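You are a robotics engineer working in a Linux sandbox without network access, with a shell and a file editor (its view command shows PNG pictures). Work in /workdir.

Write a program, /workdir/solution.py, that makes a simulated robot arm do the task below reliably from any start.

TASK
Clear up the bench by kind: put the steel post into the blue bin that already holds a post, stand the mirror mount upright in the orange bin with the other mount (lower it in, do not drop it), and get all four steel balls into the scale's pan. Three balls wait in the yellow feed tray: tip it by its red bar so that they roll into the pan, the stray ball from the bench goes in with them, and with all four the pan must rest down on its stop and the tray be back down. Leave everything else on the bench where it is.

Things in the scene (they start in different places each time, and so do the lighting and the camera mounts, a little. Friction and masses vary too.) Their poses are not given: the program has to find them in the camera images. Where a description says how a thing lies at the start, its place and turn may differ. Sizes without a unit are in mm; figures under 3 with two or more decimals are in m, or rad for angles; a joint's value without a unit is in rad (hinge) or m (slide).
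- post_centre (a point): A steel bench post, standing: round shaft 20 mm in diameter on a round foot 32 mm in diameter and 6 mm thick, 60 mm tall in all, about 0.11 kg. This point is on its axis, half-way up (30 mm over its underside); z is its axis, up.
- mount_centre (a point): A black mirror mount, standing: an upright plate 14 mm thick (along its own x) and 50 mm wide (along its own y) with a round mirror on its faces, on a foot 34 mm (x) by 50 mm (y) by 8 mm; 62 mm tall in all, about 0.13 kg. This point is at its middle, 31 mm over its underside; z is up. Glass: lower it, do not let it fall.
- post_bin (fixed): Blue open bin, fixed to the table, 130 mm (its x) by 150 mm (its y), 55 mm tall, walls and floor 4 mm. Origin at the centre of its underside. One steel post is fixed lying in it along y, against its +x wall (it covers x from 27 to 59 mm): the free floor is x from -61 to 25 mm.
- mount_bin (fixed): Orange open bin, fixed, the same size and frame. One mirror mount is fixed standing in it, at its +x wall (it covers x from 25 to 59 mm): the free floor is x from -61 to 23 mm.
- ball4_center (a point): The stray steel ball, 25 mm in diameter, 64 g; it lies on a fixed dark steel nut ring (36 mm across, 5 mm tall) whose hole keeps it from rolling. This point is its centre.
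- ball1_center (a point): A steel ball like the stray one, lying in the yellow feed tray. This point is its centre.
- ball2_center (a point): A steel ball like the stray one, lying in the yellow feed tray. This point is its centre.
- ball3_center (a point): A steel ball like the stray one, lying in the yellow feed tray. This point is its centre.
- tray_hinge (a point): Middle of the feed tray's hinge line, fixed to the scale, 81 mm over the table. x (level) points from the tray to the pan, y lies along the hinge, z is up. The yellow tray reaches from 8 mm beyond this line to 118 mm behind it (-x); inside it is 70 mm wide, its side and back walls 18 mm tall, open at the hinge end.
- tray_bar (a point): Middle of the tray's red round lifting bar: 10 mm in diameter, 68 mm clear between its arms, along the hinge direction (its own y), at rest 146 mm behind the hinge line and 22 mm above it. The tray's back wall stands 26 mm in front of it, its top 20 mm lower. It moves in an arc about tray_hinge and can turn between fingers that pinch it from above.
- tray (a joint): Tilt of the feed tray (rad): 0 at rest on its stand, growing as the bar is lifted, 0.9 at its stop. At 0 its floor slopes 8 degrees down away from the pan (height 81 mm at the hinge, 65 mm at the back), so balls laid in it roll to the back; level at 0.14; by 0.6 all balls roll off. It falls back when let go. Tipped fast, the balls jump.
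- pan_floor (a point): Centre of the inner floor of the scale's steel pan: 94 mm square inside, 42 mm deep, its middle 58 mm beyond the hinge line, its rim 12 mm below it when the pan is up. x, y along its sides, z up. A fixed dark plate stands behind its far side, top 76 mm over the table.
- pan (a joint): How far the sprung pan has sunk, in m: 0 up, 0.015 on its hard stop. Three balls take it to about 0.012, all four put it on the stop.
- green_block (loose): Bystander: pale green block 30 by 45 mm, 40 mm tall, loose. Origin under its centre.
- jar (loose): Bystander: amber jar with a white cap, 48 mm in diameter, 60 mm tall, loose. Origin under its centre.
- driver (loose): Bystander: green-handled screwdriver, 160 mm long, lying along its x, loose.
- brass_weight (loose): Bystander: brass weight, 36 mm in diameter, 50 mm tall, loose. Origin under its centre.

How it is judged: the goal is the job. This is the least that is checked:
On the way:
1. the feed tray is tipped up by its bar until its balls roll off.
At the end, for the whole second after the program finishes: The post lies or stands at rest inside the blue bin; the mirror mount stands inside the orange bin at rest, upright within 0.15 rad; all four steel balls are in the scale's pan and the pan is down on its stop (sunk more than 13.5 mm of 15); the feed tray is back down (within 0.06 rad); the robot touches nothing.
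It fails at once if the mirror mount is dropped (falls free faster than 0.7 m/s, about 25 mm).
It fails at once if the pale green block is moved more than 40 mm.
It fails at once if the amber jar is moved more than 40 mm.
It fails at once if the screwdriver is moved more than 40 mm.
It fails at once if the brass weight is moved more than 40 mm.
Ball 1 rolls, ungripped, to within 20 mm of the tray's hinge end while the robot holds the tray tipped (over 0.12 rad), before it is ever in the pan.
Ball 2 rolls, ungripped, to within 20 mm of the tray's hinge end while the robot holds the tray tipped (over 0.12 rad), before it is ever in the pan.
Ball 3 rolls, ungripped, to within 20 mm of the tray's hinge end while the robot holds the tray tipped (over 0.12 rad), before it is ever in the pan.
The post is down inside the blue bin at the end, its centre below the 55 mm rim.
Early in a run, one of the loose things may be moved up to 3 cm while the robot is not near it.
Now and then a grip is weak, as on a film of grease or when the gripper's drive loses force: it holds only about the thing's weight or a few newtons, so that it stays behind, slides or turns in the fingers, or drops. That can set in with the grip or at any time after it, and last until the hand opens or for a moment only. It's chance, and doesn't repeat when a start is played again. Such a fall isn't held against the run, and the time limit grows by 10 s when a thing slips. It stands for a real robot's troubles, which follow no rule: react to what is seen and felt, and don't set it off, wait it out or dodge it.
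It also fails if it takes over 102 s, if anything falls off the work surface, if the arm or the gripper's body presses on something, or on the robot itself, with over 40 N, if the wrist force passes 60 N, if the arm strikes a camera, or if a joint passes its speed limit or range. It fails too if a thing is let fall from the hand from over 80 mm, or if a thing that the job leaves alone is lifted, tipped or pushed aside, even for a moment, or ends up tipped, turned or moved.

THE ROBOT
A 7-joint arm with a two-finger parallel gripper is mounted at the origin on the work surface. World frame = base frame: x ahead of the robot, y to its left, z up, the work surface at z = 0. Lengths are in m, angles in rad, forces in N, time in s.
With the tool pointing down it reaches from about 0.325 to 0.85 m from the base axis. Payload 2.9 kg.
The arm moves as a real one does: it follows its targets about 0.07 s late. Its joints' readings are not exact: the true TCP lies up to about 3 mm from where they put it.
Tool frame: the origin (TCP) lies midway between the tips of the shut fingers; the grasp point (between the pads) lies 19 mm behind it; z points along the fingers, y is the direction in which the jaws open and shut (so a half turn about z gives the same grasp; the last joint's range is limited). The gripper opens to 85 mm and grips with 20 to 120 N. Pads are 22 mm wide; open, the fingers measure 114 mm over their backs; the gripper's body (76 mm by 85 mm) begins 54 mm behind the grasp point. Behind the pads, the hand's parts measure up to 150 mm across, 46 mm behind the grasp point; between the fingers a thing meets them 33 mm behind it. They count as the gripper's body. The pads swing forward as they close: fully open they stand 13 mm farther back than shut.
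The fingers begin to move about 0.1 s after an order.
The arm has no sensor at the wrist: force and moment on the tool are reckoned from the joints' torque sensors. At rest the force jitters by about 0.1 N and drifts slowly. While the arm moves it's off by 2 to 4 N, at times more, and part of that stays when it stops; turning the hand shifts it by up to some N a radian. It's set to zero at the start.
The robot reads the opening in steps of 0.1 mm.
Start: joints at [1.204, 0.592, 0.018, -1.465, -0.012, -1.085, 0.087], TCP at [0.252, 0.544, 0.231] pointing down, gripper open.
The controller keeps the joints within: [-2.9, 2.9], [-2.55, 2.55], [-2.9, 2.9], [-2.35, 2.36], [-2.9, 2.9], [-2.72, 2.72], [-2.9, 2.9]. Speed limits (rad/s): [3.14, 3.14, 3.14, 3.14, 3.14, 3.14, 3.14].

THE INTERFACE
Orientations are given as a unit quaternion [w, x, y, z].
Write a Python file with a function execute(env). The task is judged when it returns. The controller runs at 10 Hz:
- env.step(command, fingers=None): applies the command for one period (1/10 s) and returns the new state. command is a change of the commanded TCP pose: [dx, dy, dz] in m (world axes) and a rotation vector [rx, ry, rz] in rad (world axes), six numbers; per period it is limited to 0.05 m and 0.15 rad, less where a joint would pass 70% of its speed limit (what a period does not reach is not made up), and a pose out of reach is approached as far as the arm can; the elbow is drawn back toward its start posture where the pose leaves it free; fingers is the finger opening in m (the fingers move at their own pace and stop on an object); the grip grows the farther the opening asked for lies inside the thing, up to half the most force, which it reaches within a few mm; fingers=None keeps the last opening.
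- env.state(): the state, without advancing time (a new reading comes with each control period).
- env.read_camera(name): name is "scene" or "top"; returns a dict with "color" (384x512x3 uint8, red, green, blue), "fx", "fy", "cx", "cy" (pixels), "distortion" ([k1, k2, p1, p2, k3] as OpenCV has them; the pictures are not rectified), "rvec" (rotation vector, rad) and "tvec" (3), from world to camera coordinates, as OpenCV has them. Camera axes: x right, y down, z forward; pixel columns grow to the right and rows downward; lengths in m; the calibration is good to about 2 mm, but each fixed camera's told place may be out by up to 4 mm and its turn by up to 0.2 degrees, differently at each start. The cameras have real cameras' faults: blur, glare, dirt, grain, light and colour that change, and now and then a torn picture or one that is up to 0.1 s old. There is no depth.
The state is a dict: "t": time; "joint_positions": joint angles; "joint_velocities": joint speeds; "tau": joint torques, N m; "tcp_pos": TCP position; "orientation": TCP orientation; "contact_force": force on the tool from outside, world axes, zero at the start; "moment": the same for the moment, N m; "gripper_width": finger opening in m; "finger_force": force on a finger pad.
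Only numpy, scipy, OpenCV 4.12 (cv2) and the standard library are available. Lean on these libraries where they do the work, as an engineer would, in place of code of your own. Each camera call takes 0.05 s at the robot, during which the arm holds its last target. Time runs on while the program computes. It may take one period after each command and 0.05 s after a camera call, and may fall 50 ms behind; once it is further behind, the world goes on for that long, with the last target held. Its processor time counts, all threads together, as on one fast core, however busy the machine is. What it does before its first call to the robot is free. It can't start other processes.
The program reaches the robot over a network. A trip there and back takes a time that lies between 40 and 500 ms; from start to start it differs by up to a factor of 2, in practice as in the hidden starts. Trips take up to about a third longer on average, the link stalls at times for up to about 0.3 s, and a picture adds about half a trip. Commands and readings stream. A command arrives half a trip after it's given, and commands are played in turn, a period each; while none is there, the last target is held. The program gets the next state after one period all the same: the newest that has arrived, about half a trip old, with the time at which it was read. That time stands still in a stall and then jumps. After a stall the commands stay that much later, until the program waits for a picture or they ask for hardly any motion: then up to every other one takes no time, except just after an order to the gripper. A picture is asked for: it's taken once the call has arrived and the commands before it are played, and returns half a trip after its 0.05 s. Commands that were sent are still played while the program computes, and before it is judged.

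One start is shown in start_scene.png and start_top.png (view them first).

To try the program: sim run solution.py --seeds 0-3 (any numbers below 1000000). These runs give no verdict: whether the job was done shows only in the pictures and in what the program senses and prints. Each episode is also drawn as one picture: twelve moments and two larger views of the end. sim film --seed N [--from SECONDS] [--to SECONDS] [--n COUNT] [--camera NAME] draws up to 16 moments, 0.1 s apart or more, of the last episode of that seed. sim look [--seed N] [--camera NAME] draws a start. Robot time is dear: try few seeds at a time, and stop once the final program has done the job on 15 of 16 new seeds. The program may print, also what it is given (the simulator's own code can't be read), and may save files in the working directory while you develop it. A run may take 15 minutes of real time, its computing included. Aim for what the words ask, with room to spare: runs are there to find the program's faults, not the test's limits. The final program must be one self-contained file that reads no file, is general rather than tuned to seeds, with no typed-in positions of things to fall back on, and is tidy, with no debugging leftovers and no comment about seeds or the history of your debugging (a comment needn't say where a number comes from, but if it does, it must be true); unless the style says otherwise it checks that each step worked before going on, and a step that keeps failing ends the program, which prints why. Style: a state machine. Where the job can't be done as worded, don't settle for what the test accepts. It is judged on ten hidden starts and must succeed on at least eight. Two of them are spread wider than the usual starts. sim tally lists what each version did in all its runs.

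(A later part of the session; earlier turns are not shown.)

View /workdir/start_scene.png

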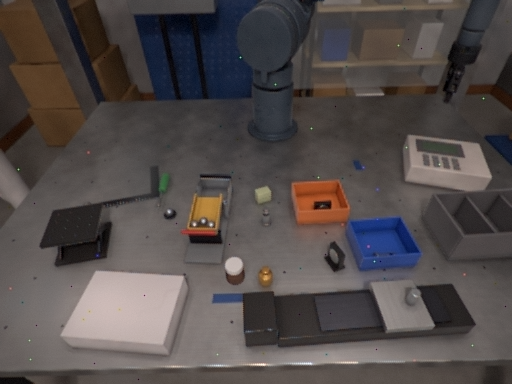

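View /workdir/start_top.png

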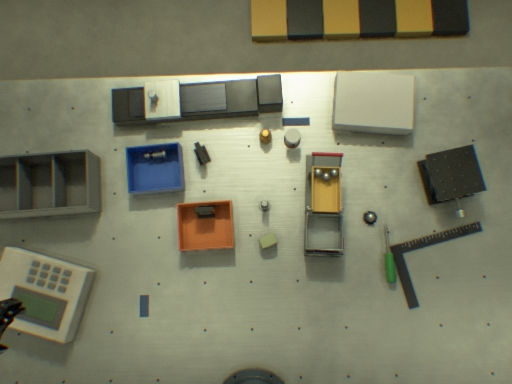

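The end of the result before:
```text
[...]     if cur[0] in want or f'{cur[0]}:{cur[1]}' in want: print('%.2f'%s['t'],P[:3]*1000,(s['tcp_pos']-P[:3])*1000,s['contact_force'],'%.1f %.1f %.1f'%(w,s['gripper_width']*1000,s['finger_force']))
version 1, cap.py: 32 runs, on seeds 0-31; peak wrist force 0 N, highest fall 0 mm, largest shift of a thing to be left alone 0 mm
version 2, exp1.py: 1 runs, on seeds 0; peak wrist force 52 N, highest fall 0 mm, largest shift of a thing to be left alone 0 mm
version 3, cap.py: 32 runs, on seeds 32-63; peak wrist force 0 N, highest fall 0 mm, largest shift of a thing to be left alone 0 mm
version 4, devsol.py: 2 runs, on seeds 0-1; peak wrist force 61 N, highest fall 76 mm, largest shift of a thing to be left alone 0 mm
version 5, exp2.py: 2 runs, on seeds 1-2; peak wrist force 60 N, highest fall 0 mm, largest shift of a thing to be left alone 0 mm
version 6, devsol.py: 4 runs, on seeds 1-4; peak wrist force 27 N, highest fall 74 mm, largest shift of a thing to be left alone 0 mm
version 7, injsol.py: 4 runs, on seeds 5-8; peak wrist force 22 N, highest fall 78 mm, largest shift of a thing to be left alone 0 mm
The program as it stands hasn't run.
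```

```bash
cd /workdir && cat exp1.py | tail -80; ls -lt runs | head -20; sim --help 2>&1 | head -40; ls pics | tail -30
```

```bash
cd /workdir && cat t7.py t2.py t16.py | head -120
```

```text
def find_scale(views):
    tray = colour_spots(views, "yellow", 80 * MM, 90 * MM)[0]
    cues = scale_cues(views)
    tries = []
    for bar in colour_spots(views, "red", HINGE[2] + BAR[2], 40 * MM, 12):
        if 50 * MM < np.linalg.norm(tray - bar) < 140 * MM:
            yaw = math.atan2(*(tray - bar)[1::-1])
            tries += [search(cues, Found(TRAY, bar - rot_z(a) @ (BAR[0], 0, 0)), [a], 24 * MM, 2 * MM)
                      for a in yaw + np.arange(-0.36, 0.37, 0.06)]
    return refine(cues, max(tries, key=lambda found: found.score), 0.045) if tries else None


def camera_offsets(views, fixtures):
    """Shifts that bring both cameras' ideas of the fixed things onto their mean, which halves the error."""
    gaps = []
    for found, cues_for in fixtures:
        top, scene = (search(cues_for([view]), found, [found.yaw], 14 * MM, 0.5 * MM) for view in views)
        gaps.append(scene.pos - top.pos)
    gap = np.average(gaps, axis=0, weights=(2, 1, 1))
    share = np.array([0.43, 0.55, 0.0])
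    return [gap * share, gap * (share - 1)]


POST = Shape([(cylinder(16.5, 0, 6), -0.8), (cylinder(10.5, 6, 57), -1.0), (cylinder(7.7, 59, 59), -0.15)], name="standing")
MOUNT = Shape([(box(-17, 17, 25, 0, 8), -1.0), (box(-7, 7, 25, 8, 62), -1.0)], math.pi, "standing")
BALL_ON_RING = Shape([(cylinder(18, 0, 5), -1.0), (sphere(10, 16), -0.5), (sphere(4, 22), 0.2)], name="on ring")
JAR = Shape([(cylinder(24, 0, 48), -1.0), (cylinder(24, 48, 60), 0.5)])
BRASS = Shape([(cylinder(18, 0, 36), 1.0), (cylinder(10, 36, 50), 1.0)])
BLOCK = Shape([(box(-15, 15, 22.5, 0, 40), 1.0)], math.pi)
HANDLE = Shape([(cylinder(12, -42, 42) @ rot_y(math.pi / 2).T + (0, 0, 12 * MM), 1.0)], math.pi)


def blob_spots(view, channel, allowed, count):
    """Table points of compact things: places with edges in every direction."""
    plan = plan_view(view, channel, 20 * MM)
    _, doubled = edge_field(plan, 0.02)
    square = doubled * np.linalg.norm(doubled, axis=2, keepdims=True)
    energy = cv2.GaussianBlur(np.linalg.norm(square, axis=2), (0, 0), 3)
    lined_up = np.linalg.norm(cv2.GaussianBlur(square, (0, 0), 3), axis=2)
    return peaks(cv2.GaussianBlur(energy - lined_up, (0, 0), 2) * allowed, count, 20 * MM)

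import pickle,time
def execute(env):
    F={c:[env.read_camera(c)] for c in ('top','scene')}
    V=[View(F[c],np.zeros(3)) for c in F]
    a=find_bin(V,'orange'); b=find_bin(V,'blue'); c=find_scale(V)
    off=camera_offsets(V,[(c,scale_cues),(a,lambda vs:[(v,'orange',True,1,None) for v in vs]),(b,lambda vs:[(v,'blue',True,1,None) for v in vs])])
    for v,f in zip(V,off): v.eye=v.eye+f
    c=find_scale(V)
    post=search([(V[0],'light',True,1,None)],Found(POST,np.array([.49,-.125,0]) if False else np.array([.44,-.12,0])),[0],20*MM,MM)
    print(post.pos,post.score)
    s=env.state(); print(s['joint_positions'],s['tcp_pos'])
    R=Rotation.from_quat(s['orientation'],scalar_first=True)
    P=np.r_[s['tcp_pos'],math.atan2(*R.as_matrix()[1::-1,0])]
    st={'P':P,'R':R,'w':.085}; log=[]
    def step(P,w=None,tag=''):
        R=Rotation.from_matrix(rot_z(P[3])@rot_x(math.pi))
        s=env.step(np.r_[P[:3]-st['P'][:3],(R*st['R'].inv()).as_rotvec()],w); st['P']=P.copy(); st['R']=R
        if w is not None: st['w']=w
        log.append((tag,P.copy(),st['w'],s)); return s
    def go(Q,n,w=None,tag='go'):
        P=st['P'].copy(); Q=np.array(Q,float)
        for k in range(1,n+1): s=step(P+(Q-P)*(1-math.cos(math.pi*k/n))/2,w,tag)
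        return s
    def hold(n,w=None,tag='hold'):
        for k in range(n): s=step(st['P'],w,tag)
        return s
    x,y=post.pos[:2]
    go([x+.09,y+.05,.12,0],22,0.0); go([x+.09,y+.05,.006,0],9); f0=hold(6)['contact_force']
    for k in range(14):
        go(st['P']-(0,0,.001,0),1,tag='touch'); s=hold(3,tag='touch')
        if s['contact_force'][2]-f0[2]>20: break
    go([x+.09,y+.05,.10,0],7,.05); go([x,y,.10,0],6); go([x,y,.02,0],8); hold(4)
    for w in (.026,.022,.020,.019,.018,.017,.015,.012,.018): hold(6,w,'grip')
    go([x,y,.04,0],5,tag='lift'); hold(6); go([x,y,.022,0],5); f0=hold(5)['contact_force']
    for k in range(12):
        go(st['P']-(0,0,.001,0),1,tag='press'); s=hold(3,tag='press')
        if s['contact_force'][2]-f0[2]>30: break
    hold(6,.05,'open'); go([x,y,.15,0],8)
    pickle.dump(log,open('/workdir/exp1.pkl','wb'))
total 84464
-rw-r--r-- 1 agent agent 16815629 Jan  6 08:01 r469558426.pkl
-rw-r--r-- 1 agent agent  9743999 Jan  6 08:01 r464598987.pkl
-rw-r--r-- 1 agent agent 14966846 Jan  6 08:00 r456853294.pkl
-rw-r--r-- 1 agent agent  6048874 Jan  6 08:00 r427561017.pkl
-rw-r--r-- 1 agent agent  9732478 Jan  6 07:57 r231854286.pkl
-rw-r--r-- 1 agent agent  9728842 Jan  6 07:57 r230208824.pkl
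-rw-r--r-- 1 agent agent  9719145 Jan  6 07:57 r228574500.pkl
-rw-r--r-- 1 agent agent  9717933 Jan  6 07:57 r227430739.pkl
usage: sim [-h] {run,look,film,tally} ...

positional arguments:
  {run,look,film,tally}

options:
  -h, --help            show this help message and exit
look_71.png
look_72.png
look_73.png
look_74.png
look_75.png
look_76.png
look_77.png
look_78.png
look_79.png
look_8.png
look_80.png
look_81.png
look_82.png
look_83.png
look_84.png
look_85.png
look_86.png
look_87.png
look_88.png
look_89.png
look_9.png
look_90.png
look_91.png
look_92.png
look_93.png
look_94.png
look_95.png
look_96.png
look_97.png
look_98.png
```

```text
from dev import *; from sol_v import *; from lab import POST as LP, MOUNT as LM, BALL as LB
import time,sys
class Env:
    def __init__(s,fr): s.fr={c:[f for f in fr if f['name']==c] for c in ('top','scene')}; s.i={'top':0,'scene':0}
    def read_camera(s,c): s.i[c]+=1; return s.fr[c][(s.i[c]-1)%len(s.fr[c])]
def draw(b,x0=.15,x1=.88,y0=-.5,y1=.46,res=.002):
    X,Y=np.meshgrid(np.arange(x1,x0,-res),np.arange(y1,y0,-res),indexing='ij'); G=np.dstack([X,Y,X*0]); v=b.views[0]
    im=cv2.remap(v.picture,v.project(G+(0,0,.02)).astype(np.float32),None,cv2.INTER_CUBIC); im=np.clip(im*130/np.median(im),0,255).astype(np.uint8)
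    for p in b.bystanders: im[abs(p.sideways(G))<.001]=(255,0,0)
    for (k,f),c in zip(sorted(b.parts.items()),((0,255,0),(255,0,255),(0,255,255))):
        if f: im[abs(Prism.around(f).sideways(G))<.001]=c
    return im
if __name__=='__main__':
  ims=[]
  for s in range(32):
    b=Bench(Env(load(s))); t=time.time(); b.take_pictures(2,2); ok=b.find_fixtures(); t1=time.time(); b.take_pictures(); b.survey(); t2=time.time()
    alt=lambda k:max([f.score for f in b.options[k] if all(apart(f.pos,g.pos)>.024 for g in b.parts.values() if g) and all(p.sideways(f.pos)>0 for p in b.bystanders)]+[0])
    print(s,'alt',[round(alt(k),2) for k in b.options],'%.2f %.2f'%(t1-t,t2-t1),[(k,round(b.parts[k].score,2),round(apart(b.parts[k].pos,L[s])*1000)) if b.parts[k] else None for k,L in (('post',LP),('mount',LM),('ball',LB))], round(b.scale.yaw,2),[round(float(x.yaw),2) for x in b.bins.values()])
    ims.append(draw(b))
  save('/tmp/a.png',mont(ims[:16],4));save('/tmp/b.png',mont(ims[16:],4))
from dev import *; from vis import *
import time,pickle
ims=[];res={}
def outline(im,v,th,k,org):
    for p,_ in th.shape.parts:
        q=((v.project(th.world(p))-org)*k*16).astype(np.int32)
        cv2.polylines(im,[cv2.convexHull(q)],True,(0,255,255),1,cv2.LINE_AA,4)
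def crop(v,ths,c,n=64,k=5):
    u=v.project(c); im=cv2.getRectSubPix(v.picture,(n,n),tuple(u)); im=cv2.resize(im,None,fx=k,fy=k,interpolation=cv2.INTER_CUBIC)
    im=np.clip(im*120/np.mean(im),0,255).astype(np.uint8)
    for th in ths: outline(im,v,th,k,u-(n-1)/2-0.5+0.5/k)
    return im
if __name__=='__main__':
  for s in range(32):
    o=load(s); V=[View(o[0::2],np.zeros(3)),View(o[1::2],np.zeros(3))]; t=time.time()
    a=find_bin(V,'orange'); b=find_bin(V,'blue'); c=find_scale(V); dt=time.time()-t
    D=[];PP=[]
    for th,f in ((a,lambda v:[(v,'orange',True,1,None)]),(b,lambda v:[(v,'blue',True,1,None)]),(c,lambda v:scale_cues([v]))):
        r=[refine(f(v),refine(f(v),th,0),0) for v in V]; D+=list((r[1].pos-r[0].pos)[:2]*1000)
    res[s]=(a,b,c,D)
    print(s,'%.2f'%dt,[(round(x.score,2),round(x.yaw,2)) for x in (a,b,c)],np.round(D,1), c.world(BAR).round(3))
    if s<12:
      for v in V: ims.append(crop(v,[c,Found(RED_BAR,c.pos,c.yaw)],c.world([-.07,0,.08])))
  save('/tmp/a.png',mont(ims,6)); pickle.dump(res,open('res.pkl','wb'))
  D=np.array([r[3] for r in res.values()]); print(D.mean(0),D.std(0))
from t7 import *
B=pickle.load(open('/tmp/B.pkl','rb')); lab=pickle.load(open('lab.pkl','rb')); ims=[]
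np.set_printoptions(precision=2,suppress=True,linewidth=200)
for s,o in B.items():
    b=Bench(None); b.views=o.views; b.scale=o.scale; b.bins=o.bins
    for v in b.views: v.fields={}
    t=time.time(); b.survey(); dt=time.time()-t
    e={k:round(apart(f.pos,lab[s][k])*1000) if f else None for k,f in b.parts.items()}
    line=f'{s} {dt:.2f} '+('BAD %s %d'%(e,len(b.bystanders)) if any(v is None or v>9 for v in e.values()) or len(b.bystanders)!=5 else '')+f' empty={b.tray_is_empty()} down={b.tray_is_down()} '
    im=draw(b,res=.003); cv2.putText(im,str(s),(5,20),0,.7,(255,0,0),2); ims.append(im)
    for k in RESTING:
        t=time.time(); j=plan_transfer(b,k,np.array([.18,.38,.17,1.1,0])); h=carry_height(j,b.obstacles(k))
        line+='| %s w%d z%d gap %d/%d h%d tw %.1f %.1f (%.2fs)'%(k,j.hold.size*1000,j.pick[2]*1000,clearance(hand_points(j.pick,j.hold.opening),b.obstacles(k))*1000,clearance(hand_points(j.place,j.hold.opening),b.obstacles(k,True))*1000,h*1000,twist(j.pick),twist(j.place),time.time()-t)
        b.parts[k]=None
    print(line)
save('/tmp/a.png',mont(ims[:36],6));save('/tmp/b.png',mont(ims[36:],6))
```

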